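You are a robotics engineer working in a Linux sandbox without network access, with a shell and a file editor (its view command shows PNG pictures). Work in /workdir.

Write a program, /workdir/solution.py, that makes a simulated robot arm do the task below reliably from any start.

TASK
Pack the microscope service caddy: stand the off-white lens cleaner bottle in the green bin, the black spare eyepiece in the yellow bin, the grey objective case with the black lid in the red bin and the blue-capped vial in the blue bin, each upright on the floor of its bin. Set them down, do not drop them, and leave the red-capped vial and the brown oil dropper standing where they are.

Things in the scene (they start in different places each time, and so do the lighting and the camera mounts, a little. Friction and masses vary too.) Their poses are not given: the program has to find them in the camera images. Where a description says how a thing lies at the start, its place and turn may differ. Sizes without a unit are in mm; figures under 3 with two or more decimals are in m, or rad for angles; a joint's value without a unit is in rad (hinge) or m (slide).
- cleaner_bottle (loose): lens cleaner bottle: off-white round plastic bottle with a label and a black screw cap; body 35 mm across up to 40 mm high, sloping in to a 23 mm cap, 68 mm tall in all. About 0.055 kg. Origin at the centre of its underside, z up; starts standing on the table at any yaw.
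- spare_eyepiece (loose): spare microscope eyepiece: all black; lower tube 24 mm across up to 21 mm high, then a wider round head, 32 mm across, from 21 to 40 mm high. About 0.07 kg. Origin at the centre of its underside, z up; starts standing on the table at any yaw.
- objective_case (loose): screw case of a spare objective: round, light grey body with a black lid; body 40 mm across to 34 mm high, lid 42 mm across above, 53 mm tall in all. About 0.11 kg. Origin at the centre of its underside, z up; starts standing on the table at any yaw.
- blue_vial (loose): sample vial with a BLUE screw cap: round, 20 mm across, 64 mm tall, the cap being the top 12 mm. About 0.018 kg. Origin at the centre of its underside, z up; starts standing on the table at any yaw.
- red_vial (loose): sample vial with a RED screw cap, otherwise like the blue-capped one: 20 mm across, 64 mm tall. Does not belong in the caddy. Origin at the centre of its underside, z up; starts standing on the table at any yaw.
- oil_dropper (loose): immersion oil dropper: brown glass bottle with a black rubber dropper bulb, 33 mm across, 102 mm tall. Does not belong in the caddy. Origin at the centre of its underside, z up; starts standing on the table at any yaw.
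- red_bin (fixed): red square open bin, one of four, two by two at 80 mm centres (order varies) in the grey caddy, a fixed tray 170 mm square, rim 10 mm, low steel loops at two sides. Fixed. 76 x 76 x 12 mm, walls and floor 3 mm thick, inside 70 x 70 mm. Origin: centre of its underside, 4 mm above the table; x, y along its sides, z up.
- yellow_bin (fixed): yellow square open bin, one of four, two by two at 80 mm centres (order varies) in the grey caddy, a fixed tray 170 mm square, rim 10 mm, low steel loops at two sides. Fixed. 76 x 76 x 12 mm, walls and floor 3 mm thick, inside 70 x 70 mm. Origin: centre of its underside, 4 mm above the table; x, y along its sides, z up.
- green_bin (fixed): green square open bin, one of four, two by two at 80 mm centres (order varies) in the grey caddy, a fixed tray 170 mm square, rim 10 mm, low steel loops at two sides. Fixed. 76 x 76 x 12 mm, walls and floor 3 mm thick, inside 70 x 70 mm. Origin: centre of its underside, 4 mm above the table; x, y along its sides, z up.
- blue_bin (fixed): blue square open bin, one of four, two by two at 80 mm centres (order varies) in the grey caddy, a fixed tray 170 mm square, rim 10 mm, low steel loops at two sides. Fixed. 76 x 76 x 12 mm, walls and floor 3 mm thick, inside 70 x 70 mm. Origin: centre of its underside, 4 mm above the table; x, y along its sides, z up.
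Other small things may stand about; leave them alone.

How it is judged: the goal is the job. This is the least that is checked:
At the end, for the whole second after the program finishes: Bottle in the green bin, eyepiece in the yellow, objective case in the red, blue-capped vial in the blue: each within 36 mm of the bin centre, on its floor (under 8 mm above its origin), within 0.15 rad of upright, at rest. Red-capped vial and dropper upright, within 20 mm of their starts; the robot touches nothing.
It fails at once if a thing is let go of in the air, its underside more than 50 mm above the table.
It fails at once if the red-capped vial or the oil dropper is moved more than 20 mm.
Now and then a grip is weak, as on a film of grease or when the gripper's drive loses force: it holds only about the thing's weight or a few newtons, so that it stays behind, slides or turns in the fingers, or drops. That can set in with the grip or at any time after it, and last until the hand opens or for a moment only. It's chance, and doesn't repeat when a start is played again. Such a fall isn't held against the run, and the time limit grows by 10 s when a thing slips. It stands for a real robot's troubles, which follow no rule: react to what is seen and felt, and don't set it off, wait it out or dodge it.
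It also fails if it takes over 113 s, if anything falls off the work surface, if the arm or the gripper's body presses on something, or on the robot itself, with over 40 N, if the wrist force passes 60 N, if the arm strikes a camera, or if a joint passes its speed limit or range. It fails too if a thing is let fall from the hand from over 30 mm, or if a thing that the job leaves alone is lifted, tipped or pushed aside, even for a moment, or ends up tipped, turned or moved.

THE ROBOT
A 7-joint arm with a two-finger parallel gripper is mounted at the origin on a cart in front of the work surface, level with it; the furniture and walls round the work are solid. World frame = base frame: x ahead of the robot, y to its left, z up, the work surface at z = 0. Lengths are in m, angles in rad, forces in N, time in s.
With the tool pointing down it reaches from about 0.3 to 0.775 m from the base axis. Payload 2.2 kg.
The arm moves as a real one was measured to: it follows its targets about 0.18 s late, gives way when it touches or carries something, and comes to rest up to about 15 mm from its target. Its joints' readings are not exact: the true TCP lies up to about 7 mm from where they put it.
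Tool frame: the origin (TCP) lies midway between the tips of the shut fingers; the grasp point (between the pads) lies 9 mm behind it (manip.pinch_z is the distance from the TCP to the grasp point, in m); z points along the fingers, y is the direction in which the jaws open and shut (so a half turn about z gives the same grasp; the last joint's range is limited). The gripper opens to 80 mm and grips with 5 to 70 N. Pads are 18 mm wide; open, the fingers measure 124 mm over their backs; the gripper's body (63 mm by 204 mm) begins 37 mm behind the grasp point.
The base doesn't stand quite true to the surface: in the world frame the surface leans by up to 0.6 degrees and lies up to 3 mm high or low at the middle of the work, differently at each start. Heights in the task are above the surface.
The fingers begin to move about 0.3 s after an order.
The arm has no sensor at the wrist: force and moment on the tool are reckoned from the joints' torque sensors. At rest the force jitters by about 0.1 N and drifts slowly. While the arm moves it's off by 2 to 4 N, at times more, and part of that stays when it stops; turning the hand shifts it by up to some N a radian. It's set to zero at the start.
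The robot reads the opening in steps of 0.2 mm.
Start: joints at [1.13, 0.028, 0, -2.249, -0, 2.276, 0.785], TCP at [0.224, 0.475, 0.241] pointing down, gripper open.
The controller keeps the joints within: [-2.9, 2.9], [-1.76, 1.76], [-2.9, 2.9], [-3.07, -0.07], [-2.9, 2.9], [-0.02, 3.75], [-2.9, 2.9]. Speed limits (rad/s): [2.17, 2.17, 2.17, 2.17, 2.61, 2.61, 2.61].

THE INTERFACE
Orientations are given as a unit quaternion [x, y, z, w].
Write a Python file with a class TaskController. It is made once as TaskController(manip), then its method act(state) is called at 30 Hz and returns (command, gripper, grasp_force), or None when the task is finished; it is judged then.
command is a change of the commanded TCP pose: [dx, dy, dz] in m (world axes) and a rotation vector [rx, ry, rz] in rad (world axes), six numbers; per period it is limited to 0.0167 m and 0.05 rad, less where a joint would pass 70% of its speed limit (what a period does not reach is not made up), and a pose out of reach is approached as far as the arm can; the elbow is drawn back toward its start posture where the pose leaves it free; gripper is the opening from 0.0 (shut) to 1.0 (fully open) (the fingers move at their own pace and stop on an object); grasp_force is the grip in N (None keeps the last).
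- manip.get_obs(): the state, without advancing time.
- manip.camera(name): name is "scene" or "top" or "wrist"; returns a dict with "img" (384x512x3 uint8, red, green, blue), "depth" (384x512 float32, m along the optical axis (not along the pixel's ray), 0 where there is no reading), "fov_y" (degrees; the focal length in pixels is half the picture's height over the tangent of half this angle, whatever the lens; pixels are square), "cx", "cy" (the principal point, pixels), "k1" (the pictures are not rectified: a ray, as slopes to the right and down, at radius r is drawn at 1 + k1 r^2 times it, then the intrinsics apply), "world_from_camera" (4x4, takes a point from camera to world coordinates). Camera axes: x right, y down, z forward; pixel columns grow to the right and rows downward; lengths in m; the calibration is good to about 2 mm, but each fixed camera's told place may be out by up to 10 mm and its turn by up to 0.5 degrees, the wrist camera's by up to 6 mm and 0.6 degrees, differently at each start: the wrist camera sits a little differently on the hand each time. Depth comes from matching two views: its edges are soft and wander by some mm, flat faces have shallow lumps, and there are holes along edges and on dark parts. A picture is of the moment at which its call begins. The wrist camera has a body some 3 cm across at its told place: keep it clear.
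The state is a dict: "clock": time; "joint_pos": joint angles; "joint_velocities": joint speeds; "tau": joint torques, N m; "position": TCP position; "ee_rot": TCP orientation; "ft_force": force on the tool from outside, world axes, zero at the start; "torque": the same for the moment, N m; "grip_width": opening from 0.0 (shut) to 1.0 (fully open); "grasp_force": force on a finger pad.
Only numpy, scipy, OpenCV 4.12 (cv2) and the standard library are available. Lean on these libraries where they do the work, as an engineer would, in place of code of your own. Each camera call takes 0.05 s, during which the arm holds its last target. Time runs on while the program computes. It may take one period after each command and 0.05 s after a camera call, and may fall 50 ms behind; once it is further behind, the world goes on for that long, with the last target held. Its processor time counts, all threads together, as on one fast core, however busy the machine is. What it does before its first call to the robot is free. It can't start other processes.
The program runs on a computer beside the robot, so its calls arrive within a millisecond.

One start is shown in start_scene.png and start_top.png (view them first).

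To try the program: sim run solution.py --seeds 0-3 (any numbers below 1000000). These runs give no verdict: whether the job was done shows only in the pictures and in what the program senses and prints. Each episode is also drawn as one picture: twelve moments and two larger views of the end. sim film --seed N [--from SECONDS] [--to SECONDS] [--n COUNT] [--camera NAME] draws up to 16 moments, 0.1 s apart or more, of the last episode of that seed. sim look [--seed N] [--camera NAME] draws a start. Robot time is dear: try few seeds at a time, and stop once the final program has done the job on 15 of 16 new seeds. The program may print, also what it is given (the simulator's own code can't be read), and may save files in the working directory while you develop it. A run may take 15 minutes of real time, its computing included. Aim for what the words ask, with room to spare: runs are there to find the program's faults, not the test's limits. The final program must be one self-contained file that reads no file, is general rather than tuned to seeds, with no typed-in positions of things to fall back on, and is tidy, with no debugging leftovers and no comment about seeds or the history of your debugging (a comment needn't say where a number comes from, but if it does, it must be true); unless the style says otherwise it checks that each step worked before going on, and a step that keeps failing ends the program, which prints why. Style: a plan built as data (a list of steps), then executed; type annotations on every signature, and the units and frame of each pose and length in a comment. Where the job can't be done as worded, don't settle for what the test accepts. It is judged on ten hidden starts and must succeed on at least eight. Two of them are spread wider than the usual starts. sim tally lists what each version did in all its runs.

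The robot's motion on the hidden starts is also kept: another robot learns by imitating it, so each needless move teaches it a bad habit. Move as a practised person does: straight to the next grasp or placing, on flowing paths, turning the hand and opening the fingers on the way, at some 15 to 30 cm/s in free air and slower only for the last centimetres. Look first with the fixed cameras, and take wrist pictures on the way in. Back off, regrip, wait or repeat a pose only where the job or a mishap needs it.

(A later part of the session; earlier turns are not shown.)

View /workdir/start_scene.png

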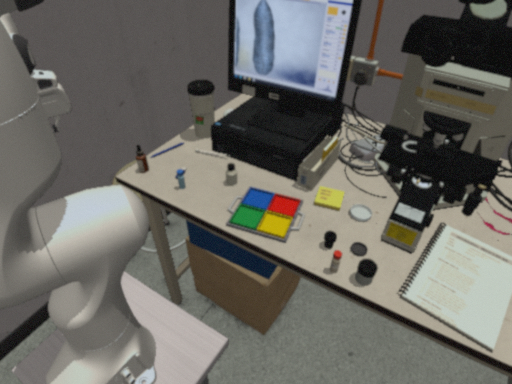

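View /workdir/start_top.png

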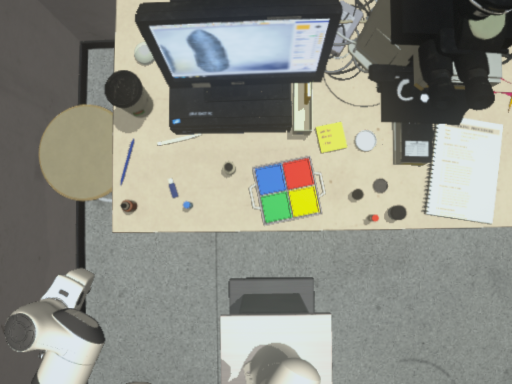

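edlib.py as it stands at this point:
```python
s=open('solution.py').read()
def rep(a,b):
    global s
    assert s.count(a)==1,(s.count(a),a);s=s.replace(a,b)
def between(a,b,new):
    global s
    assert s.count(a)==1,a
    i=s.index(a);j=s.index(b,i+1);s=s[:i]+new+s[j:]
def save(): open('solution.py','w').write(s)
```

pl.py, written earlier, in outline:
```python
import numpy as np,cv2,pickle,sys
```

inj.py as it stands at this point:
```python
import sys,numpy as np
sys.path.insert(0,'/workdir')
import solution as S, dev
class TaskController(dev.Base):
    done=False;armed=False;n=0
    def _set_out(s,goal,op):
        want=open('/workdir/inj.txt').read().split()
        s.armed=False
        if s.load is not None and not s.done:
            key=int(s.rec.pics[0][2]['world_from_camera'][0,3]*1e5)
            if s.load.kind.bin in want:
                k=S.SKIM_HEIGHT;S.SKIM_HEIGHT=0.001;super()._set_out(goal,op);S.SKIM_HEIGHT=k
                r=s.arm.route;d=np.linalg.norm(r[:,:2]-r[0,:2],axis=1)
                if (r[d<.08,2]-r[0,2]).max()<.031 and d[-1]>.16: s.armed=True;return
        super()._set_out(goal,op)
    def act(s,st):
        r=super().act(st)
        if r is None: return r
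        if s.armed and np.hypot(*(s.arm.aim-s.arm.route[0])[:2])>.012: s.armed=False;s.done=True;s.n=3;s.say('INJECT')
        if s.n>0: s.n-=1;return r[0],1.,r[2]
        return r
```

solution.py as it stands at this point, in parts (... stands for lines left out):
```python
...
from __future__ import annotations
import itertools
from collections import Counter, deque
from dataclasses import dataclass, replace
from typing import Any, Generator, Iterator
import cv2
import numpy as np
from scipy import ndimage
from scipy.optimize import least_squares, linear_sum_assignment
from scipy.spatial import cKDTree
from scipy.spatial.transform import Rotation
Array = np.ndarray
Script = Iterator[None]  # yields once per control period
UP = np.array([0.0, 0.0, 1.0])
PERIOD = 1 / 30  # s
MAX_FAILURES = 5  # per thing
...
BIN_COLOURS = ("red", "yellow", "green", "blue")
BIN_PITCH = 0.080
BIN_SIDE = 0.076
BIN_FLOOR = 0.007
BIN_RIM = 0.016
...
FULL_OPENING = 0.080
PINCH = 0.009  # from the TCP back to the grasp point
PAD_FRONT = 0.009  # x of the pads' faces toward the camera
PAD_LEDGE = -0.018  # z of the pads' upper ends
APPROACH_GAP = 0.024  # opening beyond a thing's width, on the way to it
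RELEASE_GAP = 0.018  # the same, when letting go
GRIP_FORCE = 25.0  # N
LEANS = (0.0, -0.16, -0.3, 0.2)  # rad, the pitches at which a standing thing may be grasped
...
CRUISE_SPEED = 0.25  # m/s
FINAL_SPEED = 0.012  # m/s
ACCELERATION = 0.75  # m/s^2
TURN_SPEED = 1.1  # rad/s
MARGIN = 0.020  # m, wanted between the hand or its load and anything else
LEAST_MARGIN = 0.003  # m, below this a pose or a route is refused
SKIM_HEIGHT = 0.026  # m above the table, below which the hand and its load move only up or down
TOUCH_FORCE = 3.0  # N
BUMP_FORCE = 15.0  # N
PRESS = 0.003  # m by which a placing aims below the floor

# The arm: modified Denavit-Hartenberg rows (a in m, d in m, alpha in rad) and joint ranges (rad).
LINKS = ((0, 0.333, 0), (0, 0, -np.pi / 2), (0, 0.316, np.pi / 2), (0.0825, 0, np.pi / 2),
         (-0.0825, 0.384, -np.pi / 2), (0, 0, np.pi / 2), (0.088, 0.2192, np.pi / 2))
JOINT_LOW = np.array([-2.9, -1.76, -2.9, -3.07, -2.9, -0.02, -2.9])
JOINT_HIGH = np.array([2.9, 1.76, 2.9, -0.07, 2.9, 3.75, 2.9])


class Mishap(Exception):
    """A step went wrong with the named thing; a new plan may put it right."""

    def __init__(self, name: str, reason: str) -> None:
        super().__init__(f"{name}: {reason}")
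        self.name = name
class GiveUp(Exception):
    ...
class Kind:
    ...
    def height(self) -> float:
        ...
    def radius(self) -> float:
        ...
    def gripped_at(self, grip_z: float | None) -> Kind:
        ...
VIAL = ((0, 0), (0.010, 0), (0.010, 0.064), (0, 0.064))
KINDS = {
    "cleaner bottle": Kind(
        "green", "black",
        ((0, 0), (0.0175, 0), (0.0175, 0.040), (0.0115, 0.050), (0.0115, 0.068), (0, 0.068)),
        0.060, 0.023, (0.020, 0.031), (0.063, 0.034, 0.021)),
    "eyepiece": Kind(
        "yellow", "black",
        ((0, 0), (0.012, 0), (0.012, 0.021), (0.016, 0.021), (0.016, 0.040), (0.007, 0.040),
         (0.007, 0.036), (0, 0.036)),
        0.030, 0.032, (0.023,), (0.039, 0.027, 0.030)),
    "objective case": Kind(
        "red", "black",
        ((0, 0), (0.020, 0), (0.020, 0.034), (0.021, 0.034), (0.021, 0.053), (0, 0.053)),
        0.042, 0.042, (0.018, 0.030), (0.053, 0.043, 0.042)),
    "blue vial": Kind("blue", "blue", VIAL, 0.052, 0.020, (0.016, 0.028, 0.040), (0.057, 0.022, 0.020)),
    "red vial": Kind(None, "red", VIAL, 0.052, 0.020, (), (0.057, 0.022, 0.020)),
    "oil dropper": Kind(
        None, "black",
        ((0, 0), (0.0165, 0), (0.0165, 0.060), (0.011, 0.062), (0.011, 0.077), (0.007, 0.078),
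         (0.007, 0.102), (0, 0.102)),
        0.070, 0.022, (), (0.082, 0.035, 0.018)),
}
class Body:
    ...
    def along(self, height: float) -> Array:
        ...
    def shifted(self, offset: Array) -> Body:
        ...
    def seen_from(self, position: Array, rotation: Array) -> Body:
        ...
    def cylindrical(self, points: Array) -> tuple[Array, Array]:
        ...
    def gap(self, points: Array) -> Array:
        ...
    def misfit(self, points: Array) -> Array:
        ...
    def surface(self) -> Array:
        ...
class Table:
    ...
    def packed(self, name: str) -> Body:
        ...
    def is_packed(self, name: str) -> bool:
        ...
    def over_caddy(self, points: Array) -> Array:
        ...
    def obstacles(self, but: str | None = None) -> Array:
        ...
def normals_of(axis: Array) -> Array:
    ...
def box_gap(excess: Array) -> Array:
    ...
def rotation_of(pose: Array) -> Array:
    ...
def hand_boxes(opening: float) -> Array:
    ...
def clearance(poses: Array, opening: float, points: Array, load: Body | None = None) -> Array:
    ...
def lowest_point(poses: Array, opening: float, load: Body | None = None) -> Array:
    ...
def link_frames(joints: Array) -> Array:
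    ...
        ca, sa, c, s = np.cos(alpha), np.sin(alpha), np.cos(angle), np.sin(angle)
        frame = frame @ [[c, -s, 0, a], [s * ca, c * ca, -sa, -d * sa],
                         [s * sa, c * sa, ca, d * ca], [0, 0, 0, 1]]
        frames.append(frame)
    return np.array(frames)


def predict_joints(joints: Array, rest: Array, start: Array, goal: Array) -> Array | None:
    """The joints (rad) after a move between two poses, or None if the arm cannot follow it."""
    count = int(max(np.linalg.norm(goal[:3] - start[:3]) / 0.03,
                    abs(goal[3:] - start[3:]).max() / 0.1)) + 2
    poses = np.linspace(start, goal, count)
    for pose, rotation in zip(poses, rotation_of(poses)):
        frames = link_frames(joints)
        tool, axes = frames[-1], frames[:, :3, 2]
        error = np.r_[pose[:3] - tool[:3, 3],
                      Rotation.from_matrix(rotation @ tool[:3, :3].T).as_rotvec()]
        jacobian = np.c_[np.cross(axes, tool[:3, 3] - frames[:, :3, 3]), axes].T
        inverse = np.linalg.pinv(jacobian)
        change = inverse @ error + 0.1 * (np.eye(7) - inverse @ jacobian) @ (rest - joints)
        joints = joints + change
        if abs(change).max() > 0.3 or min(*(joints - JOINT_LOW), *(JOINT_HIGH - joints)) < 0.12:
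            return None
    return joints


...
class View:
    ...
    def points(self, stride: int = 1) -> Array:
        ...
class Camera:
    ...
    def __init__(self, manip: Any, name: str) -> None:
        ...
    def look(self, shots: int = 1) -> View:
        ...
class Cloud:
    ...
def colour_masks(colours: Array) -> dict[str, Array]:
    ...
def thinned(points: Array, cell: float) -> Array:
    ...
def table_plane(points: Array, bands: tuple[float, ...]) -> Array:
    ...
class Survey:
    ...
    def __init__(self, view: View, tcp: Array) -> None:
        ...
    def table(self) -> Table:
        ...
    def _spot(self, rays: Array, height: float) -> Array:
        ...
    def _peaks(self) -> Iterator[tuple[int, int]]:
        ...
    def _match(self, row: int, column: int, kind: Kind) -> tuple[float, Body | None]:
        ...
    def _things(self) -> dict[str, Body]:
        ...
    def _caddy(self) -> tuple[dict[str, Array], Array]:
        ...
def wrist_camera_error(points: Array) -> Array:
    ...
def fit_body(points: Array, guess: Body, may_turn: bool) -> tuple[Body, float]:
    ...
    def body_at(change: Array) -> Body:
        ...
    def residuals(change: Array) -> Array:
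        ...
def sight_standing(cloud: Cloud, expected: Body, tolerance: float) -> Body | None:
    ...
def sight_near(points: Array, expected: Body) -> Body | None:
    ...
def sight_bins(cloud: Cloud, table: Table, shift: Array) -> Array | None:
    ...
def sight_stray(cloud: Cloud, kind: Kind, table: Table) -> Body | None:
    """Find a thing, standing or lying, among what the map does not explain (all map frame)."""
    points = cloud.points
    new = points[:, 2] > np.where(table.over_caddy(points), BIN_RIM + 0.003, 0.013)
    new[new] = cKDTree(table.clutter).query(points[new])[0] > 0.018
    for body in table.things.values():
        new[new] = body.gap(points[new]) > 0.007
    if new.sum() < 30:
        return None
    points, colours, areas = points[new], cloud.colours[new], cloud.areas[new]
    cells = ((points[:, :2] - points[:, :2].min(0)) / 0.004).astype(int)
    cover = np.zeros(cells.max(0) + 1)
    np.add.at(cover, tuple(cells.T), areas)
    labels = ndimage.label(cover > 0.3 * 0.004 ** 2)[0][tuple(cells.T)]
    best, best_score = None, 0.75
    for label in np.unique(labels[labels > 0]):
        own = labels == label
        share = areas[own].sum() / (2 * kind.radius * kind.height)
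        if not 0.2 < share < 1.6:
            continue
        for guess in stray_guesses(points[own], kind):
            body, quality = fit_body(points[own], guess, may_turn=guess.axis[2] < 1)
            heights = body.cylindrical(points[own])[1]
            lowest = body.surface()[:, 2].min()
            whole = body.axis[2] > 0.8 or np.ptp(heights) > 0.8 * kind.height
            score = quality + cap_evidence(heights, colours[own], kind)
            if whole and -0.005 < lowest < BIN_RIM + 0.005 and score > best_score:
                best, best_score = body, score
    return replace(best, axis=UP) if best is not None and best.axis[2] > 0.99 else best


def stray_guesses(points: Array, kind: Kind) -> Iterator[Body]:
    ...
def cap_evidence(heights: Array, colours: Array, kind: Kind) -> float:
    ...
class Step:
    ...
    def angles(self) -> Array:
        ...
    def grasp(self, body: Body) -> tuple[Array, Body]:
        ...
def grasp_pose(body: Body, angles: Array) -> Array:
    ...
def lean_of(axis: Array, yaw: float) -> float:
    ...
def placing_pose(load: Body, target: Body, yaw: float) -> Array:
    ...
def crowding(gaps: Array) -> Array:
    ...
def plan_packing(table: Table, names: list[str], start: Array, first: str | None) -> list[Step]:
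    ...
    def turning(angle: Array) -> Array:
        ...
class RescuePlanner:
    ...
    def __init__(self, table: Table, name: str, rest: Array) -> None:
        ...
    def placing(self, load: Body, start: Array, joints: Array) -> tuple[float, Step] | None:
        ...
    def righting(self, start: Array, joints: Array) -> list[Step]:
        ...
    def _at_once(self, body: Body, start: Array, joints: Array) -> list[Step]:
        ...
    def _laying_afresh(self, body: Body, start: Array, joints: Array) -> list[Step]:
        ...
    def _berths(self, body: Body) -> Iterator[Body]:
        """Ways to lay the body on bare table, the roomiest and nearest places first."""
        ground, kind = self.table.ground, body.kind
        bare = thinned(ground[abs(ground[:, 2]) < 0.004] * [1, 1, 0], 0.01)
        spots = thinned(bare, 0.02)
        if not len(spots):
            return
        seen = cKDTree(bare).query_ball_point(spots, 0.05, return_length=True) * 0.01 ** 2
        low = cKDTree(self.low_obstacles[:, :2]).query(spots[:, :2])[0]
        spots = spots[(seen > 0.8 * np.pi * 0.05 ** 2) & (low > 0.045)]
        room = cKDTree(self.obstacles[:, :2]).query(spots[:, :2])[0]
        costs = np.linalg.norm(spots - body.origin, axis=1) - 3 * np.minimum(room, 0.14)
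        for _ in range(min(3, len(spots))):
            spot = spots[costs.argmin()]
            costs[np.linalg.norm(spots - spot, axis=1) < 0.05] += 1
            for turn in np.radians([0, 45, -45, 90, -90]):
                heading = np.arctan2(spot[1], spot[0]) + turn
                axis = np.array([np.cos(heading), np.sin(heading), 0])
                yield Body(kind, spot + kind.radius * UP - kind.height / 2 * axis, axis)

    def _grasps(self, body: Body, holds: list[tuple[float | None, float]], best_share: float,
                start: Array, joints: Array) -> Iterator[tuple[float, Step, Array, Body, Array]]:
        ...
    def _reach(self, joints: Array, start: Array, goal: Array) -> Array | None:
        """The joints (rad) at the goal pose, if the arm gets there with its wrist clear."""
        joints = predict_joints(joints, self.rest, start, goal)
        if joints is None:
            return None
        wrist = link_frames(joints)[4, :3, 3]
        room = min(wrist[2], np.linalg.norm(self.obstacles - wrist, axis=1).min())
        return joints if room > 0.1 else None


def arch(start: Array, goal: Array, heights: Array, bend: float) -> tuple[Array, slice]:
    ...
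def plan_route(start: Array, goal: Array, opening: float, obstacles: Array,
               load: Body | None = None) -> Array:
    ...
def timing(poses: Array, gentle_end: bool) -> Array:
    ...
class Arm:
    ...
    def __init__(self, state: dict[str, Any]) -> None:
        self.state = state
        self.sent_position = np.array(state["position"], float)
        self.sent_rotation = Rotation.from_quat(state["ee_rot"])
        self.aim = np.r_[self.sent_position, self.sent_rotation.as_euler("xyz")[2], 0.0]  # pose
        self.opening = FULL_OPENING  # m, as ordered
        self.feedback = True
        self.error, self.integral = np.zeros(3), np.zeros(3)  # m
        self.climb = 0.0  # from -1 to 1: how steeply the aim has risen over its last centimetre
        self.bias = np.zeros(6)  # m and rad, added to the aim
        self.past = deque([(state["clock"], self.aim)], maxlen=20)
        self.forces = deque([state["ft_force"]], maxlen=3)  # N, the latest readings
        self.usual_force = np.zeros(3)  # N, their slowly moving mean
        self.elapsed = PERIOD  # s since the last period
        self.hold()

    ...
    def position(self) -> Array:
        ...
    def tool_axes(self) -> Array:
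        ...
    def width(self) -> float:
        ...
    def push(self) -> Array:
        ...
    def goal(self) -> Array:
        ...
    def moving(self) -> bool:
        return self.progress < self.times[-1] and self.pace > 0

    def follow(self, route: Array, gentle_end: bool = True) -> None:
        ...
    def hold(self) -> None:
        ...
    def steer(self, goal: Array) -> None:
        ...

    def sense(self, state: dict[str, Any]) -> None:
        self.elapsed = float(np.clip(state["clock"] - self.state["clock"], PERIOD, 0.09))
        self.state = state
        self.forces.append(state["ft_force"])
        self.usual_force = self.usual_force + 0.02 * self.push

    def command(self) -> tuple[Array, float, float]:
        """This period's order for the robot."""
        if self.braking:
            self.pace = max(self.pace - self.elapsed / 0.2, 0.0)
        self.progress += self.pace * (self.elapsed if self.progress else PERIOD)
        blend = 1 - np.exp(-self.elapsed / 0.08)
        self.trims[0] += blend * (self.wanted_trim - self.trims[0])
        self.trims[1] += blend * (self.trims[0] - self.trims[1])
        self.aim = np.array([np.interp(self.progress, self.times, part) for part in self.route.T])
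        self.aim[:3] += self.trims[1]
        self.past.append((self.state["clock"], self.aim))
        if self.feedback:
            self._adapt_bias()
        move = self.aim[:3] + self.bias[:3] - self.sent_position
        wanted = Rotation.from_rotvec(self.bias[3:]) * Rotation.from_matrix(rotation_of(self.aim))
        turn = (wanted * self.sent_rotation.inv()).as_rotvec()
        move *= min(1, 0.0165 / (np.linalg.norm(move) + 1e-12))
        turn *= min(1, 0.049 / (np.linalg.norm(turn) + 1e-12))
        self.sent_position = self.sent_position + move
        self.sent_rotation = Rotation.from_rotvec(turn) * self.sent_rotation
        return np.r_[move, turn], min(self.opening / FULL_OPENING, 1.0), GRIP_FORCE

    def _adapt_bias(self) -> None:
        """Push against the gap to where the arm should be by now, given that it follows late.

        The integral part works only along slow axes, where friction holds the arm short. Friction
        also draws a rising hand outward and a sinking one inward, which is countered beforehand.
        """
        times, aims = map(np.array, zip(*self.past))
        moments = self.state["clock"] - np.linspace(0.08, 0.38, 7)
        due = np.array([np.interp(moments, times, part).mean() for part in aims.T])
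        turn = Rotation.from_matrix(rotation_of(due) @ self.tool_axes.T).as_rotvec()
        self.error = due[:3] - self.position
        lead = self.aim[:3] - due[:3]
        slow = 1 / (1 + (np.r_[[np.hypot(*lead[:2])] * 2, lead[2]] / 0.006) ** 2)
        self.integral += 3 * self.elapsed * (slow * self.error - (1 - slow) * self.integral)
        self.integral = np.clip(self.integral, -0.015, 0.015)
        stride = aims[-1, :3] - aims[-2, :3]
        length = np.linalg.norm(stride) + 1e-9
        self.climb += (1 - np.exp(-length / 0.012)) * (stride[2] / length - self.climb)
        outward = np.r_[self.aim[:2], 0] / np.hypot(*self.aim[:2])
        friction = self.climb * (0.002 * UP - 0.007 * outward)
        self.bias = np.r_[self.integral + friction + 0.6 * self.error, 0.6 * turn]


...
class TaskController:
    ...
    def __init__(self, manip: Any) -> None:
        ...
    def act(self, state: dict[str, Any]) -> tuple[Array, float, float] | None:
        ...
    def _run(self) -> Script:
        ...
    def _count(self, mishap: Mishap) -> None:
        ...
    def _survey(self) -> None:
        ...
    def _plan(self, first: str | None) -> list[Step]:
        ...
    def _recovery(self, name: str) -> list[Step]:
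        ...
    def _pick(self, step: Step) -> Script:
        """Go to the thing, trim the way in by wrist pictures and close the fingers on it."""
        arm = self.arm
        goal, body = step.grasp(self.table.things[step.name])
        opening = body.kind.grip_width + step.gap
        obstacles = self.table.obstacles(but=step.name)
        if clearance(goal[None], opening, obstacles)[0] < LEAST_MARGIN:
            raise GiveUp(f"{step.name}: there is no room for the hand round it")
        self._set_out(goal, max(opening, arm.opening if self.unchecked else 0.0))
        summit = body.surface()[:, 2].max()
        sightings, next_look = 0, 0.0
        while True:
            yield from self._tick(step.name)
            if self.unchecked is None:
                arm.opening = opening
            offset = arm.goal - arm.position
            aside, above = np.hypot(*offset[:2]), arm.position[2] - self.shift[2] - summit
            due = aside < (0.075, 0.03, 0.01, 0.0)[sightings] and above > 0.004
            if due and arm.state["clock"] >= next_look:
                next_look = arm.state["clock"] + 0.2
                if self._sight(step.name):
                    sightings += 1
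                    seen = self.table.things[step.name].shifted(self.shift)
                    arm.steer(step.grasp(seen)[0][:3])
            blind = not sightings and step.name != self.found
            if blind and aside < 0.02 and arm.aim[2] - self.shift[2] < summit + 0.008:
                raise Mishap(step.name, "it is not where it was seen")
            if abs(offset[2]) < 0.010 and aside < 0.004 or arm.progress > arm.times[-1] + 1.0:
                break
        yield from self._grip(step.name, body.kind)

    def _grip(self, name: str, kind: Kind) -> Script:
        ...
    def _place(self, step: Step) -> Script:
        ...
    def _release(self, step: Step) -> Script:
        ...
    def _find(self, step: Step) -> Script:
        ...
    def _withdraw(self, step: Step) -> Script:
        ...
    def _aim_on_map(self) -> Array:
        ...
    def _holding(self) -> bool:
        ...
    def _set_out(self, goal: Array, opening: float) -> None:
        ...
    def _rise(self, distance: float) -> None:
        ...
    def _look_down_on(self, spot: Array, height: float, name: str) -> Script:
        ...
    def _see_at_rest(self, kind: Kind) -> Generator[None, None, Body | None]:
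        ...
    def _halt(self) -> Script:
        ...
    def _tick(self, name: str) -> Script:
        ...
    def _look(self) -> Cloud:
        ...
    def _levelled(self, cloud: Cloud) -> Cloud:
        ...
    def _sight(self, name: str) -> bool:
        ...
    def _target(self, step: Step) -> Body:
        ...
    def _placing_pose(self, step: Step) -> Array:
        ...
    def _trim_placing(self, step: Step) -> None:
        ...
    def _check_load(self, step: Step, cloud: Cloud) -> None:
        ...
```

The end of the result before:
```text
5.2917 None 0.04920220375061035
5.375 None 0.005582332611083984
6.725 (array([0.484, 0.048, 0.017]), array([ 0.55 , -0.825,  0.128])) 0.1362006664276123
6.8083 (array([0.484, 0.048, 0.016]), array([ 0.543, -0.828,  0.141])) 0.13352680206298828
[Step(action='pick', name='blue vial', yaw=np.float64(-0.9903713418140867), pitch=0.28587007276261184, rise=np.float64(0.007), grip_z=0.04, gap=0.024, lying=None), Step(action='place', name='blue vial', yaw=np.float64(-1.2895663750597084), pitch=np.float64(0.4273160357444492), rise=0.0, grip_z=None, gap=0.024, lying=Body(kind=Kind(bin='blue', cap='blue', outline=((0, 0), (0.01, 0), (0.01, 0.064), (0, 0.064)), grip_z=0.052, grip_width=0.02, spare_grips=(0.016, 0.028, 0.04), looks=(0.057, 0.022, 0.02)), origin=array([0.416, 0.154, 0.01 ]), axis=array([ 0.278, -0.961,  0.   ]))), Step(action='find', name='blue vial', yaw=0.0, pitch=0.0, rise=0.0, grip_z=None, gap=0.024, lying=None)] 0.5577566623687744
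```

```bash
cd /workdir; cat > ed7.py <<'E'
from edlib import *
rep("cKDTree(table.clutter).query(points[new])[0] > 0.018","np.isinf(cKDTree(table.clutter).query(points[new], distance_upper_bound=0.018)[0])")
between("        seen = cKDTree(bare)","        for _ in range(min(3",'''        near, far = (cKDTree(bare).query_ball_point(spots, radius, return_length=True)
                     * 0.01 ** 2 / (np.pi * radius ** 2) for radius in (0.05, 0.08))  # bare shares
        free = (near > 0.8) & (cKDTree(self.low_obstacles[:, :2]).query(spots[:, :2])[0] > 0.045)
        room = cKDTree(self.obstacles[:, :2]).query(spots[:, :2])[0]
        costs = np.linalg.norm(spots - body.origin, axis=1) - 3 * np.minimum(room, 0.14) - 0.5 * far
        spots, costs = spots[free], costs[free]
''')
save()
E
python3 ed7.py
cat > inj.py <<'E'
import sys,numpy as np
sys.path.insert(0,'/workdir')
import solution as S, dev
class TaskController(dev.Base):
    done=False;armed=False;n=0
    def _set_out(s,goal,op):
        want=open('/workdir/inj.txt').read().split()
        s.armed=False
        if s.load is not None and not s.done and s.load.kind.bin in want:
            a=s._aim_on_map();g=goal.copy();g[2]=a[2]
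            r,_=S.arch(a,g,np.array([a[2],a[2]]),.027);d=np.linalg.norm(r[:,:2]-r[0,:2],axis=1);r=r[d<max(.13,d[-1]-.08)]
            if d[-1]>.15 and S.clearance(r[::5],.04,s.table.obstacles(),s.load).min()>.01:
                s.armed=True;s.arm.follow(r+np.r_[s.shift,0,0]);return
        super()._set_out(goal,op)
    def _trim_placing(s,st):
        if not(s.armed or s.done and s.arm.state['clock']<s.t+1.2): super()._trim_placing(st)
    def act(s,st):
        r=super().act(st)
        if r is None: return r
        if s.armed and np.hypot(*(s.arm.aim-s.arm.route[0])[:2])>.012: s.armed=False;s.done=True;s.t=st['clock'];s.n=2;s.say('INJECT')
        if s.n>0: s.n-=1;return r[0],1.,r[2]
        return r
E
sim run inj.py --seeds 8-10 | grep -v -e 'load True' -e 'sight .* True' -e stands
```

```text
seed 8: ran (30.8 s, 1.12 s of it while the program computed)
  peaks (forces smoothed over 0.04 s; joint_speed as a share of its limit): {'wrist_N': 5.88, 'joint_speed': 0.69}
  printed:
    0.00 plan [('pick', 'blue v', 40, 0, 0.0), ('place', 'blue v', 10, 0, 0.0), ('pick', 'eyepie', -20, -17, 0.0), ('place', 'eyepie', -40, -17, 0.0), ('pick', 'object', -40, 0, 0.0), ('place', 'object', -40, 0, 0.0), ('pick', 'cleane', -40, 0, 0.0), ('place', 'cleane', -40, 0, 0.0), ('withdraw', 'cleane', 0, 0, 0.0)]
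    3.48 grip blue vial 18.9 [-0.7 -0.  43.1] off [0.1 1.4 0.1]
    3.68 INJECT
    At 4.2 s, blue vial: it slipped from the fingers
    6.62 found [508.8  73.4  26.8] [ -0.7 -98.5 -17.1]
    6.62 plan [('pick', 'blue v', -90, 40, np.float64(0.007)), ('place', 'blue v', -60, -60, 0.0), ('pick', 'eyepie', -20, -17, 0.0), ('place', 'eyepie', -40, -17, 0.0), ('pick', 'object', -40, 0, 0.0), ('place', 'object', -40, 0, 0.0), ('pick', 'cleane', -40, 0, 0.0), ('place', 'cleane', -40, 0, 0.0), ('withdraw', 'cleane', 0, 0, 0.0)]
    10.07 grip blue vial 19.2 [-38.5   2.8  22.6] off [4.9 1.3 0.8]
    At 10.5 s, blue vial: it turned in the fingers
    10.72 plan [('place', 'blue v', -56, -50, 0.0), ('pick', 'eyepie', -20, -17, 0.0), ('place', 'eyepie', -40, -17, 0.0), ('pick', 'object', -40, 0, 0.0), ('place', 'object', -40, 0, 0.0), ('pick', 'cleane', -40, 0, 0.0), ('place', 'cleane', -40, 0, 0.0), ('withdraw', 'cleane', 0, 0, 0.0)]
    12.87 touch blue vial off [-0.8 -0.1  3.1] [-0.4  0.7 -3.9] shift [3.6 4.1 1.9]
    At 18.0 s, eyepiece: the fingers got no firm grip
    18.98 found [ 513.  -398.5   -0. ] [  0.   0. 100.]
    18.98 plan [('pick', 'eyepie', -20, -17, 0.0), ('place', 'eyepie', -40, -17, 0.0), ('pick', 'object', -40, 0, 0.0), ('place', 'object', -40, 0, 0.0), ('pick', 'cleane', -40, 0, 0.0), ('place', 'cleane', -40, 0, 0.0), ('withdraw', 'cleane', 0, 0, 0.0)]
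    At 20.9 s, eyepiece: the fingers got no firm grip
    21.88 found [ 513.  -398.6   -0.1] [  0.   0. 100.]
    21.88 plan [('pick', 'eyepie', -20, -17, 0.0), ('place', 'eyepie', -40, -17, 0.0), ('pick', 'object', -40, 0, 0.0), ('place', 'object', -40, 0, 0.0), ('pick', 'cleane', -40, 0, 0.0), ('place', 'cleane', -40, 0, 0.0), ('withdraw', 'cleane', 0, 0, 0.0)]
    At 23.7 s, eyepiece: the fingers got no firm grip
    24.76 found [ 512.9 -398.6   -0. ] [  0.   0. 100.]
    24.76 plan [('pick', 'eyepie', -20, -17, 0.0), ('place', 'eyepie', -40, -17, 0.0), ('pick', 'object', -40, 0, 0.0), ('place', 'object', -40, 0, 0.0), ('pick', 'cleane', -40, 0, 0.0), ('place', 'cleane', -40, 0, 0.0), ('withdraw', 'cleane', 0, 0, 0.0)]
    At 26.6 s, eyepiece: the fingers got no firm grip
    27.66 found [ 512.8 -398.6    0. ] [  0.   0. 100.]
    27.66 plan [('pick', 'eyepie', -20, -17, 0.0), ('place', 'eyepie', -40, -17, 0.0), ('pick', 'object', -40, 0, 0.0), ('place', 'object', -40, 0, 0.0), ('pick', 'cleane', -40, 0, 0.0), ('place', 'cleane', -40, 0, 0.0), ('withdraw', 'cleane', 0, 0, 0.0)]
    At 29.5 s, eyepiece: the fingers got no firm grip
    Stopped at 29.5 s. eyepiece: the fingers got no firm grip (failure number 5)
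    log 42744
seed 9: ran (27.37 s, 0.14 s of it while the program computed)
  peaks (forces smoothed over 0.04 s; joint_speed as a share of its limit): {'wrist_N': 2.94, 'joint_speed': 0.42}
  printed:
    0.00 plan [('pick', 'cleane', 40, 0, 0.0), ('place', 'cleane', 20, 0, 0.0), ('pick', 'eyepie', 10, 0, 0.0), ('place', 'eyepie', 10, 0, 0.0), ('pick', 'object', 30, 0, 0.0), ('place', 'object', 60, 0, 0.0), ('pick', 'blue v', 70, -9, 0.0), ('place', 'blue v', 40, -9, 0.0), ('withdraw', 'blue v', 0, 0, 0.0)]
    2.79 grip cleaner bottle 22.3 [ 0.1 -0.2 51.2] off [-0.6  1.2  0.2]
    6.11 touch cleaner bottle off [-0.   1.   1.8] [-1.4 -0.2  2. ] shift [-2.8 -6.3  3.3]
    9.64 grip eyepiece 29.8 [-0.6  0.1 21.7] off [ 0.9 -0.3  0.6]
    12.26 touch eyepiece off [-0.8  1.7  3.6] [0.9 1.  1.3] shift [-4.  -8.4  1.2]
    16.06 grip objective case 41.7 [-1.   0.1 33.5] off [1.2 0.8 0.5]
    19.04 touch objective case off [0.8 0.9 2.9] [-0.2  0.4  0.9] shift [-5.6 -6.3  2.1]
    22.18 grip blue vial 18.9 [-8.1  0.5 42.8] off [0.5 0.2 0.4]
    25.09 touch blue vial off [0.6 0.5 3.3] [-1.5 -0.4 -1.3] shift [-3.7 -6.1  2.1]
    Packed all four things in 26.1 s.
    log 43324
seed 10: ran (23.17 s, 0.14 s of it while the program computed)
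  peaks (forces smoothed over 0.04 s; joint_speed as a share of its limit): {'wrist_N': 5.43, 'joint_speed': 0.37}
  printed:
    0.00 plan [('pick', 'object', 90, 0, 0.0), ('place', 'object', 60, 0, 0.0), ('pick', 'eyepie', 40, 0, 0.0), ('place', 'eyepie', 20, 0, 0.0), ('pick', 'blue v', 20, 0, 0.0), ('place', 'blue v', 20, 0, 0.0), ('pick', 'cleane', 20, 0, 0.0), ('place', 'cleane', 20, 0, 0.0), ('withdraw', 'cleane', 0, 0, 0.0)]
    2.83 grip objective case 41.7 [-0.8 -0.1 33.3] off [-0.5  1.2  0.3]
    5.71 touch objective case off [0.8 1.3 2.5] [-2.3  0.7  1.9] shift [ 6.2 -4.1  4.9]
    8.97 grip eyepiece 29.3 [-1.3  0.1 21.5] off [0.9 1.  0.5]
    11.43 touch eyepiece off [ 0.5 -0.7  2.8] [ 0.1  0.5 -0.8] shift [ 7.6 -6.1  4.3]
    14.19 grip blue vial 18.9 [ 0.   0.4 43.1] off [ 0.4 -0.2  0.1]
    16.54 touch blue vial off [1.  0.1 3.5] [1.6 1.1 0.1] shift [ 6.6 -7.7  3.9]
    17.86 sight cleaner bottle False [ 6.6 -7.7  3.9] off [31.2 66.  72. ]
    19.24 grip cleaner bottle 22.3 [-0.7 -0.3 51. ] off [ 1.3  0.  -0. ]
    20.89 touch cleaner bottle off [ 0.2 -1.1  3.1] [ 1.2 -0.4 -0.7] shift [ 6.1 -6.9  4.3]
    Packed all four things in 21.9 s.
    log 44617
seed 8 drawn, picture: /workdir/pics/film_26_8.png
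seed 9 drawn, picture: /workdir/pics/film_26_9.png
seed 10 drawn, picture: /workdir/pics/film_26_10.png
3 run
```

```bash
cd /workdir; cat > pj.py <<'E'
import numpy as np,pickle,sys
import solution as S
from pl import plot
from scipy.spatial.transform import Rotation as R
log,pics,ev=pickle.load(open(f'logs/{sys.argv[1]}.pkl','rb'))
t=np.array([l[0]['clock'] for l in log]);m=(t>=float(sys.argv[2]))&(t<=float(sys.argv[3]))
p=np.array([l[0]['position'] for l in log]);a=np.array([l[1] for l in log])
due=np.mean([np.array([np.interp(t-o,t,a[:,k]) for k in range(5)]).T for o in np.linspace(.08,.38,7)],0)
e=(R.from_quat([l[0]['ee_rot'] for l in log])*R.from_matrix(S.rotation_of(due)).inv()).as_rotvec()
plot([('q',np.array([l[0]['joint_pos'] for l in log])[m],-4,4),('qd',np.array([l[0]['joint_velocities'] for l in log])[m],-2,2),('pos-due',(p-due[:,:3])[m]*1e3,-40,40),('rot err',e[m],-.2,.2),('angles',a[m,3:],-4,4),('force',np.array([l[0]['ft_force'] for l in log])[m],-20,20)],t[m],'pics/p.png',H=200)
print('\n'.join(x[:150] for x in ev if float(sys.argv[2])<float(x.split()[0])<float(sys.argv[3])))
E
python3 pj.py 42744 5 20; sim film --seed 8 --from 7 --to 18 --n 16
```

View /workdir/pics/p.png

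```text
6.62 found [508.8  73.4  26.8] [ -0.7 -98.5 -17.1]
6.62 plan [('pick', 'blue v', -90, 40, np.float64(0.007)), ('place', 'blue v', -60, -60, 0.0), ('pick', 'eyepie', -20, -17, 0.0), ('place', 'eyepie', 
6.85 sight blue vial True [4.7 2.5 2.6] off [-11.1  16.4 150.6]
7.07 sight blue vial True [4.7 2.5 2.6] off [-11.7  16.2 148. ]
7.48 sight blue vial True [4.7 2.5 2.6] off [ -3.9   8.9 116.1]
10.07 grip blue vial 19.2 [-38.5   2.8  22.6] off [4.9 1.3 0.8]
10.50 load True [-39.7   2.9  27.1] [ 76.6  -4.5 -64.2] shift [4.7 2.5 2.6]
10.72 plan [('place', 'blue v', -56, -50, 0.0), ('pick', 'eyepie', -20, -17, 0.0), ('place', 'eyepie', -40, -17, 0.0), ('pick', 'object', -40, 0, 0.0)
11.18 load True [-39.5   2.4  27.5] [ 75.6  -4.  -65.4] shift [4.7 2.5 2.6]
11.27 load True [-39.8   3.   27. ] [ 76.2  -5.5 -64.5] shift [4.7 2.5 2.6]
12.35 load True [-39.8   2.3  27.3] [ 76.   -3.1 -64.9] shift [ 4.9 -1.5  2.3]
12.87 touch blue vial off [-0.8 -0.1  3.1] [-0.4  0.7 -3.9] shift [3.6 4.1 1.9]
13.70 stands blue vial [-5.   4.   0.6]
15.52 sight eyepiece True [ 4.5 -1.2  4.8] off [-2.9 73.  76.4]
18.98 found [ 513.  -398.5   -0. ] [  0.   0. 100.]
18.98 plan [('pick', 'eyepie', -20, -17, 0.0), ('place', 'eyepie', -40, -17, 0.0), ('pick', 'object', -40, 0, 0.0), ('place', 'object', -40, 0, 0.0), 
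picture: /workdir/pics/part_0_8.png
```

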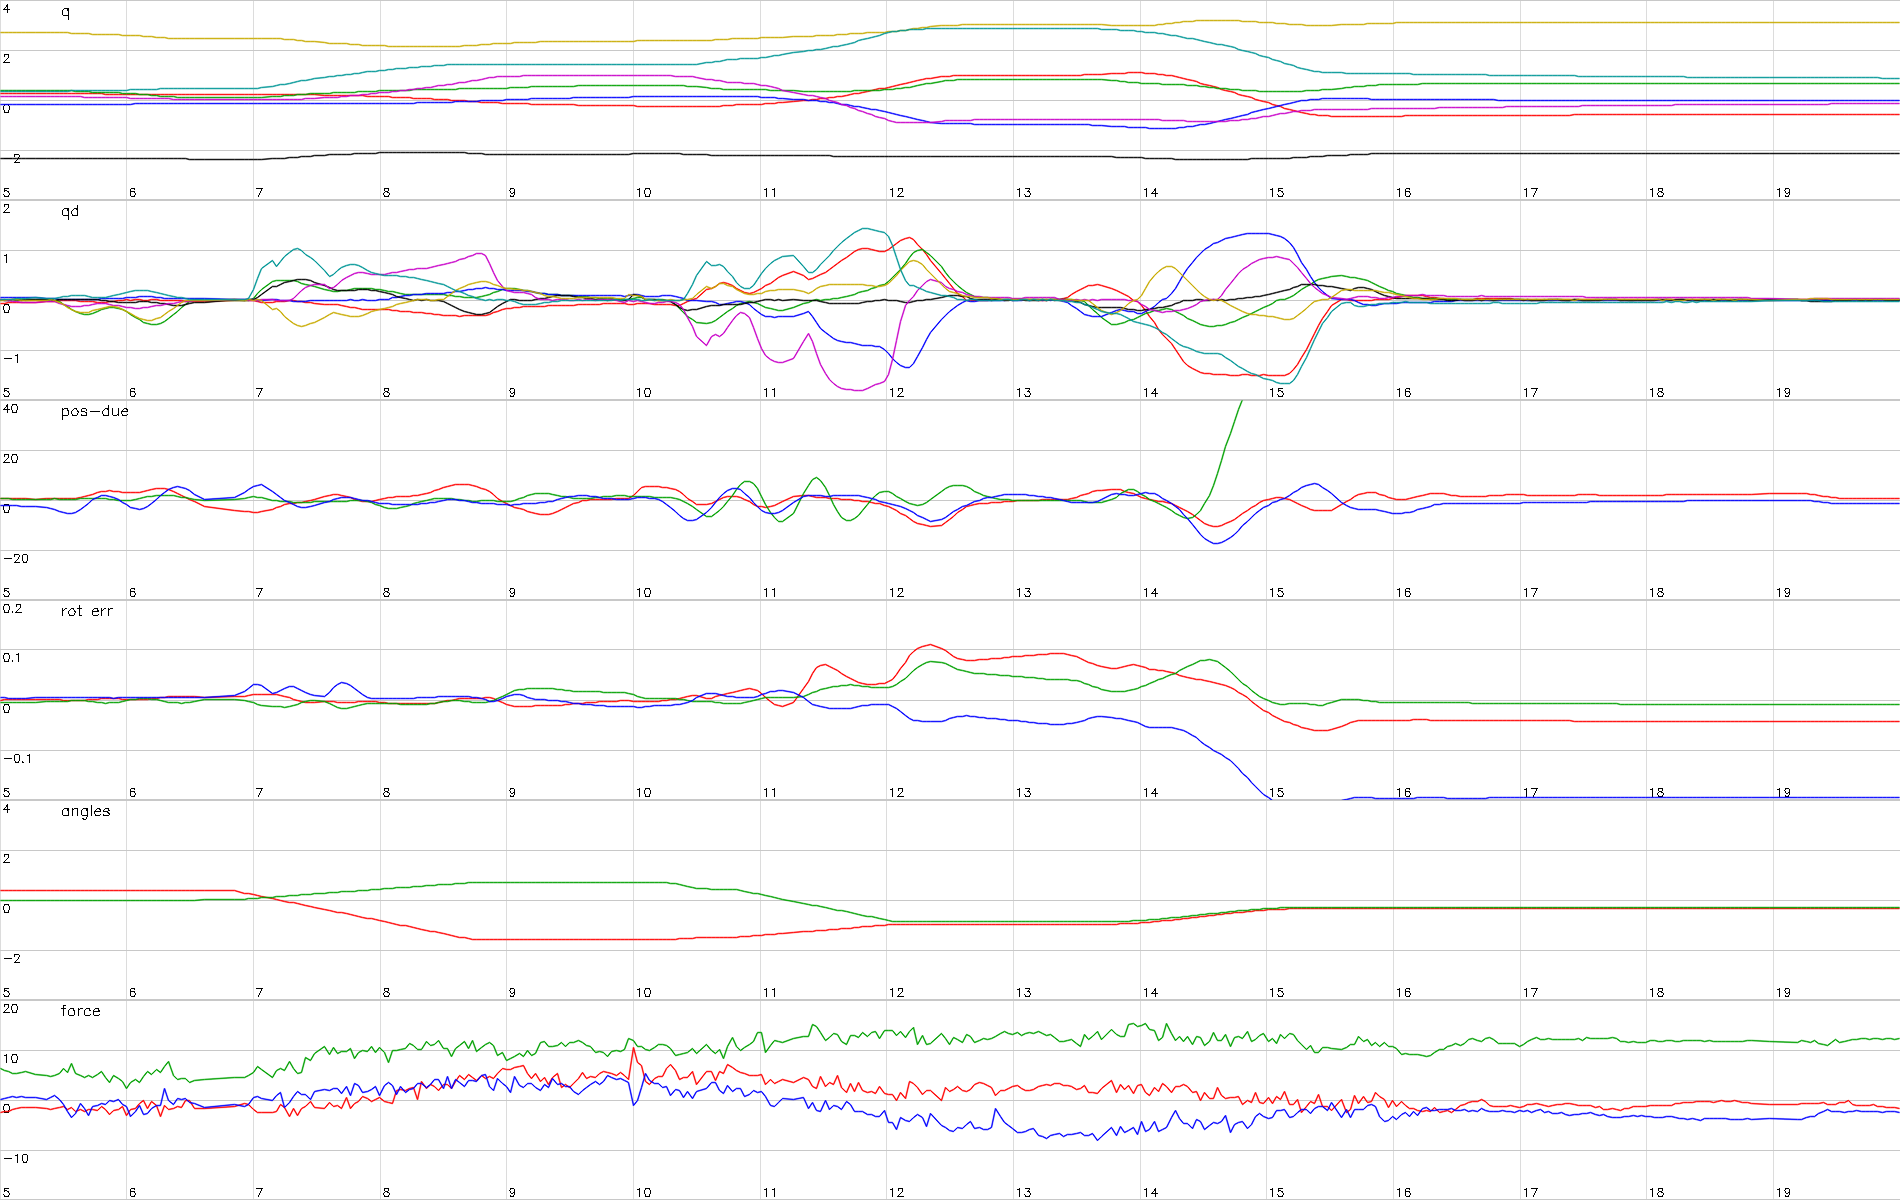

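```bash
cd /workdir; cat > ed8.py <<'E'
from edlib import *
rep('''JOINT_HIGH = np.array([2.9, 1.76, 2.9, -0.07, 2.9, 3.75, 2.9])
''','''JOINT_HIGH = np.array([2.9, 1.76, 2.9, -0.07, 2.9, 3.75, 2.9])
JOINT_SPEEDS = np.array([2.17, 2.17, 2.17, 2.17, 2.61, 2.61, 2.61])  # rad/s
''')
rep('''def predict_joints(''','''def jacobian_of(frames: Array) -> Array:
    """The 6 x 7 map from joint speeds to the TCP's velocity and spin, given the links' frames."""
    axes = frames[:, :3, 2]
    return np.c_[np.cross(axes, frames[-1, :3, 3] - frames[:, :3, 3]), axes].T


def twist_between(start: Array, goal: Array) -> Array:
    """The move (m) and rotation vector (rad) from one pose to another."""
    turn = Rotation.from_matrix(rotation_of(goal) @ rotation_of(start).T)
    return np.r_[goal[:3] - start[:3], turn.as_rotvec()]


def predict_joints(''')
rep("tool, axes = frames[-1], frames[:, :3, 2]","tool, jacobian = frames[-1], jacobian_of(frames)")
rep('''        jacobian = np.c_[np.cross(axes, tool[:3, 3] - frames[:, :3, 3]), axes].T
''','')
rep("*(JOINT_HIGH - joints)) < 0.12:","*(JOINT_HIGH - joints)) < 0.2:")
rep("return joints if room > 0.1 else None","return joints if room > 0.1 and abs(joints[2]) < 0.9 else None")
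rep("return self.progress < self.times[-1] and self.pace > 0","return self.progress < self.times[-1] and not (self.braking and self.pace == 0)")
between("    def command(self)","    def _adapt_bias",'''    def command(self) -> tuple[Array, float, float]:
        """This period's order for the robot, kept within what the robot will carry out in full."""
        joints = self.state["joint_pos"] + 0.2 * self.state["joint_velocities"]
        to_joints = np.linalg.pinv(jacobian_of(link_frames(joints)))
        joint_shares = to_joints / (JOINT_SPEEDS * PERIOD)[:, None]
        self._advance(joint_shares)
        if self.feedback:
            self._adapt_bias()
        wanted = Rotation.from_rotvec(self.bias[3:]) * Rotation.from_matrix(rotation_of(self.aim))
        change = np.r_[self.aim[:3] + self.bias[:3] - self.sent_position,
                       (wanted * self.sent_rotation.inv()).as_rotvec()]
        change /= max(1, np.linalg.norm(change[:3]) / 0.0165, np.linalg.norm(change[3:]) / 0.049,
                      abs(joint_shares @ change).max() / 0.62)
        self.sent_position = self.sent_position + change[:3]
        self.sent_rotation = Rotation.from_rotvec(change[3:]) * self.sent_rotation
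        return change, min(self.opening / FULL_OPENING, 1.0), GRIP_FORCE

    def _on_route(self, time: float) -> Array:
        """The untrimmed pose at a time (s) of the route."""
        return np.array([np.interp(time, self.times, part) for part in self.route.T])

    def _advance(self, joint_shares: Array) -> None:
        """Move the aim on, more slowly if a joint would race or the arm has strayed.

        joint_shares turns one period's move and turn into shares of the joints' speed limits.
        """
        ahead = twist_between(*(self._on_route(self.progress + n * PERIOD) for n in (2, 3)))
        pace = 1 / max(1, abs(joint_shares @ ahead).max() / 0.48,
                       (np.linalg.norm(self.error) / 0.016) ** 2)
        step = self.elapsed / 0.2
        self.pace = float(np.clip(0 if self.braking else pace, self.pace - step, self.pace + step / 2))
        self.progress += self.pace * (self.elapsed if self.progress else PERIOD)
        blend = 1 - np.exp(-self.elapsed / 0.08)
        self.trims[0] += blend * (self.wanted_trim - self.trims[0])
        self.trims[1] += blend * (self.trims[0] - self.trims[1])
        self.aim = self._on_route(self.progress) + np.r_[self.trims[1], 0, 0]
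        self.past.append((self.state["clock"], self.aim))

''')
rep('''        self.bias = np.r_[self.integral + friction + 0.6 * self.error, 0.6 * turn]
''','''        error, play = np.r_[self.error, turn], np.repeat([0.011, 0.025], 3)
        self.made_up += 2.5 * self.elapsed * (error - np.clip(error, -play, play))
        self.bias = np.r_[self.integral + friction, np.zeros(3)] + 0.6 * error + self.made_up
''')
rep("np.clip(self.integral, -0.015, 0.015)","np.clip(self.integral, -0.022, 0.022)")
rep('''        self.bias = np.zeros(6)  # m and rad, added to the aim
''','''        self.made_up = np.zeros(6)  # m and rad, for orders that the robot has cut short
        self.bias = np.zeros(6)  # m and rad, all that is added to the aim
''')
rep('''which is countered beforehand.
''','''which is countered beforehand.
        A gap too wide for friction means that part of an order was lost, and is made up for good.
''')
rep("due = aside < (0.075, 0.03, 0.01, 0.0)[sightings] and above > 0.004","due = (aside < (0.075, 0.03, 0.01, 0.0)[sightings]\n                   and 0.004 < above < (0.16, 0.1, 0.06, 0.0)[sightings])")
rep('''            if abs(offset[2]) < 0.010 and aside < 0.004 or arm.progress > arm.times[-1] + 1.0:
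                break
''','''            late = arm.progress - arm.times[-1]
            if abs(offset[2]) < 0.010 and aside < 0.004 + 0.002 * max(late, 0):
                break
            if late > 1.5:
                raise Mishap(step.name, "the hand does not get to it")
''')
save()
E
python3 ed8.py; OMP_NUM_THREADS=1 python3 offtilt.py | tail -1
echo "green red yellow" > inj.txt; sim run inj.py --seeds 8,11,12 | grep -v -e 'load True' -e 'sight .* True' -e stands | cut -c1-200
```

```text
Counter({'ok3': 71, 'ok2': 48, 're the hand cannot stand it up': 39, 'is no clear route for the hand': 2}) 2.28
seed 8: stopped at 41.63 s: the program stopped with an error, or used up its computing time (41.63 s, 1.08 s of it while the program computed)
  peaks (forces smoothed over 0.04 s; joint_speed as a share of its limit): {'wrist_N': 4.66, 'joint_speed': 0.57}
  printed:
    Traceback (most recent call last):
      File "/workdir/inj.py", line 18, in act
        r=super().act(st)
      File "/workdir/dev.py", line 24, in act
        pickle.dump((s.log,s.rec.pics,s.ev),open(f'/workdir/logs/{n}.pkl','wb'));print('log',n)
        ~~~~~~~~~~~^^^^^^^^^^^^^^^^^^^^^^^^^^^^^^^^^^^^^^^^^^^^^^^^^^^^^^^^^^^^^
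    OSError: [Errno 27] File too large
    0.00 plan [('pick', 'blue v', 40, 0, 0.0), ('place', 'blue v', 10, 0, 0.0), ('pick', 'eyepie', -20, -17, 0.0), ('place', 'eyepie', -40, -17, 0.0), ('pick', 'object', -40, 0, 0.0), ('place', 'objec
    3.46 grip blue vial 18.9 [-0.7 -0.  43.1] off [0.1 1.4 0.1]
    5.34 touch blue vial off [0.4 2.5 4.5] [-0.2  1.1  0.2] shift [ 6.1 -0.6  1.6]
    9.14 grip eyepiece 29.8 [-9.4  0.1 19.5] off [ 0.9  0.3 -0.1]
    12.96 touch eyepiece off [ 1.8 -0.3  2.8] [0.2 2.5 1.1] shift [5.7 3.7 2.9]
    15.82 grip objective case 41.7 [-0.4 -0.4 33.2] off [-0.  -0.5  0.2]
    16.02 INJECT
    At 16.6 s, objective case: it slipped from the fingers
    20.52 found [550.  279.9  19.9] [ 93.5 -35.2   4.1]
    20.52 plan [('pick', 'object', -21, -18, np.float64(0.003)), ('place', 'object', 69, -15, 0.0), ('find', 'object', 0, 0, 0.0)]
    23.11 grip objective case 41.5 [-30.7  -0.2 -13.5] off [ 0.5 -0.6  0.1]
    25.66 touch objective case off [1.  1.4 3.3] [ 0.1 -5.9  2.5] shift [5.  4.3 2.6]
    28.02 found [500.1 194.   19.8] [38.5 92.2  4. ]
    28.02 plan [('pick', 'object', 67, 44, np.float64(0.0)), ('place', 'object', 172, -44, 0.0), ('pick', 'cleane', 120, 0, 0.0), ('place', 'cleane', 120, 0, 0.0), ('withdraw', 'cleane', 0, 0, 0.0)]
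    30.58 grip objective case 41.7 [-30.3   0.6  21.5] off [ 1.5  0.4 -0.9]
    34.53 touch objective case off [ 0.2 -1.4  1.2] [ 2.   3.  -1.7] shift [4.6 1.3 2.4]
    36.85 sight cleaner bottle False [4.6 1.3 2.4] off [13.  70.7 72.8]
    38.23 grip cleaner bottle 22.3 [-0.6  0.1 51.4] off [0.9 0.8 0.4]
    40.65 touch cleaner bottle off [ 1.3 -0.7  3.3] [-0.1 -0.   0.8] shift [4.3 1.4 2.3]
    Packed all four things in 41.6 s.
seed 11: ran (24.7 s, 0.17 s of it while the program computed)
  peaks (forces smoothed over 0.04 s; joint_speed as a share of its limit): {'wrist_N': 5.81, 'joint_speed': 0.29}
  printed:
    0.00 plan [('pick', 'cleane', 30, 0, 0.0), ('place', 'cleane', 20, 0, 0.0), ('pick', 'eyepie', 30, 0, 0.0), ('place', 'eyepie', 50, 0, 0.0), ('pick', 'blue v', 30, 0, 0.0), ('place', 'blue v', 30,
    3.48 grip cleaner bottle 22.3 [-0.4 -0.  51. ] off [-0.2  1.9  0. ]
    5.30 touch cleaner bottle off [0.6 0.5 2.3] [-0.3 -0.3  0.5] shift [19.1 -3.   1.5]
    8.30 grip eyepiece 29.8 [-0.3 -0.  21.8] off [-0.2  1.1  0.8]
    9.95 touch eyepiece off [0.7 0.6 4.7] [-2.6  0.5  1.2] shift [18.  -2.1 -1.1]
    12.20 sight blue vial False [18.  -2.1 -1.1] off [ 8.7 68.  77. ]
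    13.58 grip blue vial 18.9 [-0.9  0.2 43.5] off [1.  0.8 0.4]
    16.37 touch blue vial off [ 0.9 -0.1  3.5] [1.3 0.6 0.7] shift [17.  -1.7 -0.5]
    19.47 grip objective case 41.7 [-0.5 -0.  33.4] off [0.6 0.6 0.4]
    22.38 touch objective case off [ 0.9 -0.5  1.5] [0.5 0.2 1.1] shift [19.  -2.   1.1]
    Packed all four things in 23.4 s.
    log 41741
seed 12: stopped at 52.41 s: the program stopped with an error, or used up its computing time (52.41 s, 12.18 s of it while the program computed)
  peaks (forces smoothed over 0.04 s; joint_speed as a share of its limit): {'wrist_N': 4.23, 'joint_speed': 0.52}
  printed:
    Traceback (most recent call last):
      File "/workdir/inj.py", line 18, in act
        r=super().act(st)
      File "/workdir/dev.py", line 24, in act
        pickle.dump((s.log,s.rec.pics,s.ev),open(f'/workdir/logs/{n}.pkl','wb'));print('log',n)
        ~~~~~~~~~~~^^^^^^^^^^^^^^^^^^^^^^^^^^^^^^^^^^^^^^^^^^^^^^^^^^^^^^^^^^^^^
    OSError: [Errno 27] File too large
    0.00 plan [('pick', 'blue v', 80, 0, 0.0), ('place', 'blue v', 50, 0, 0.0), ('pick', 'object', 20, 0, 0.0), ('place', 'object', 40, 0, 0.0), ('pick', 'eyepie', 30, 0, 0.0), ('place', 'eyepie', 30,
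    2.98 grip blue vial 18.9 [-1.  -0.  43.2] off [-0.5  1.4  0.2]
    6.10 touch blue vial off [1.6 0.7 1.6] [1.7 0.5 2.2] shift [ 4.1 -8.4  5.6]
    9.00 grip objective case 41.7 [-0.1 -0.1 33.3] off [ 0.4 -0.2  0.3]
    11.52 touch objective case off [-1.3 -0.1  6.7] [-0.1 -1.1  1.8] shift [  4.2 -10.7   4.9]
    14.25 grip eyepiece 29.8 [-0.5 -0.  21. ] off [0.4 0.7 0. ]
    16.87 touch eyepiece off [1.  0.1 2.3] [0.3 0.2 1.5] shift [ 5.4 -9.8  5.1]
    19.32 sight cleaner bottle False [ 5.4 -9.8  5.1] off [16.6 67.2 74. ]
    20.70 grip cleaner bottle 22.3 [-0.6  0.1 51.4] off [0.9 0.6 0.4]
    20.90 INJECT
    At 21.4 s, cleaner bottle: it slipped from the fingers
    25.27 found [380.7 -99.1  17.1] [94.2 33.7 -0.2]
    25.27 plan [('pick', 'cleane', 20, 0, np.float64(0.003)), ('place', 'cleane', -25, 0, 0.0), ('find', 'cleane', 0, 0, 0.0)]
    27.61 grip cleaner bottle 33.9 [-20.3   0.7  -5.6] off [0.2 0.3 0.5]
    29.62 touch cleaner bottle off [ 0.7 -0.9  2.7] [-0.7  1.7 -0.3] shift [  3.2 -14.1   4.2]
    31.71 found [ 393.5 -185.9   17.1] [ 91.2 -41.1  -0.7]
    31.71 plan [('pick', 'cleane', 156, -36, np.float64(0.007)), ('place', 'cleane', 96, 54, 0.0), ('withdraw', 'cleane', 0, 0, 0.0)]
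    36.25 grip cleaner bottle 22.3 [44.3 -0.8 33. ] off [-0.7 -2.9  0.7]
    39.95 touch cleaner bottle off [ 1.4 -1.8  4.1] [ 0.  -0.3  0.3] shift [  3.2 -14.1   5.2]
    At 40.8 s, cleaner bottle: it does not stand in its bin
    46.98 found [567.  -40.4   7.3] [  0.   0. 100.]
    46.98 plan [('withdraw', 'cleane', 0, 0, 0.0)]
    Packed all four things in 52.4 s.
seed 8 drawn, picture: /workdir/pics/film_29_8.png
seed 11 drawn, picture: /workdir/pics/film_29_11.png
seed 12 drawn, picture: /workdir/pics/film_29_12.png
3 run
```

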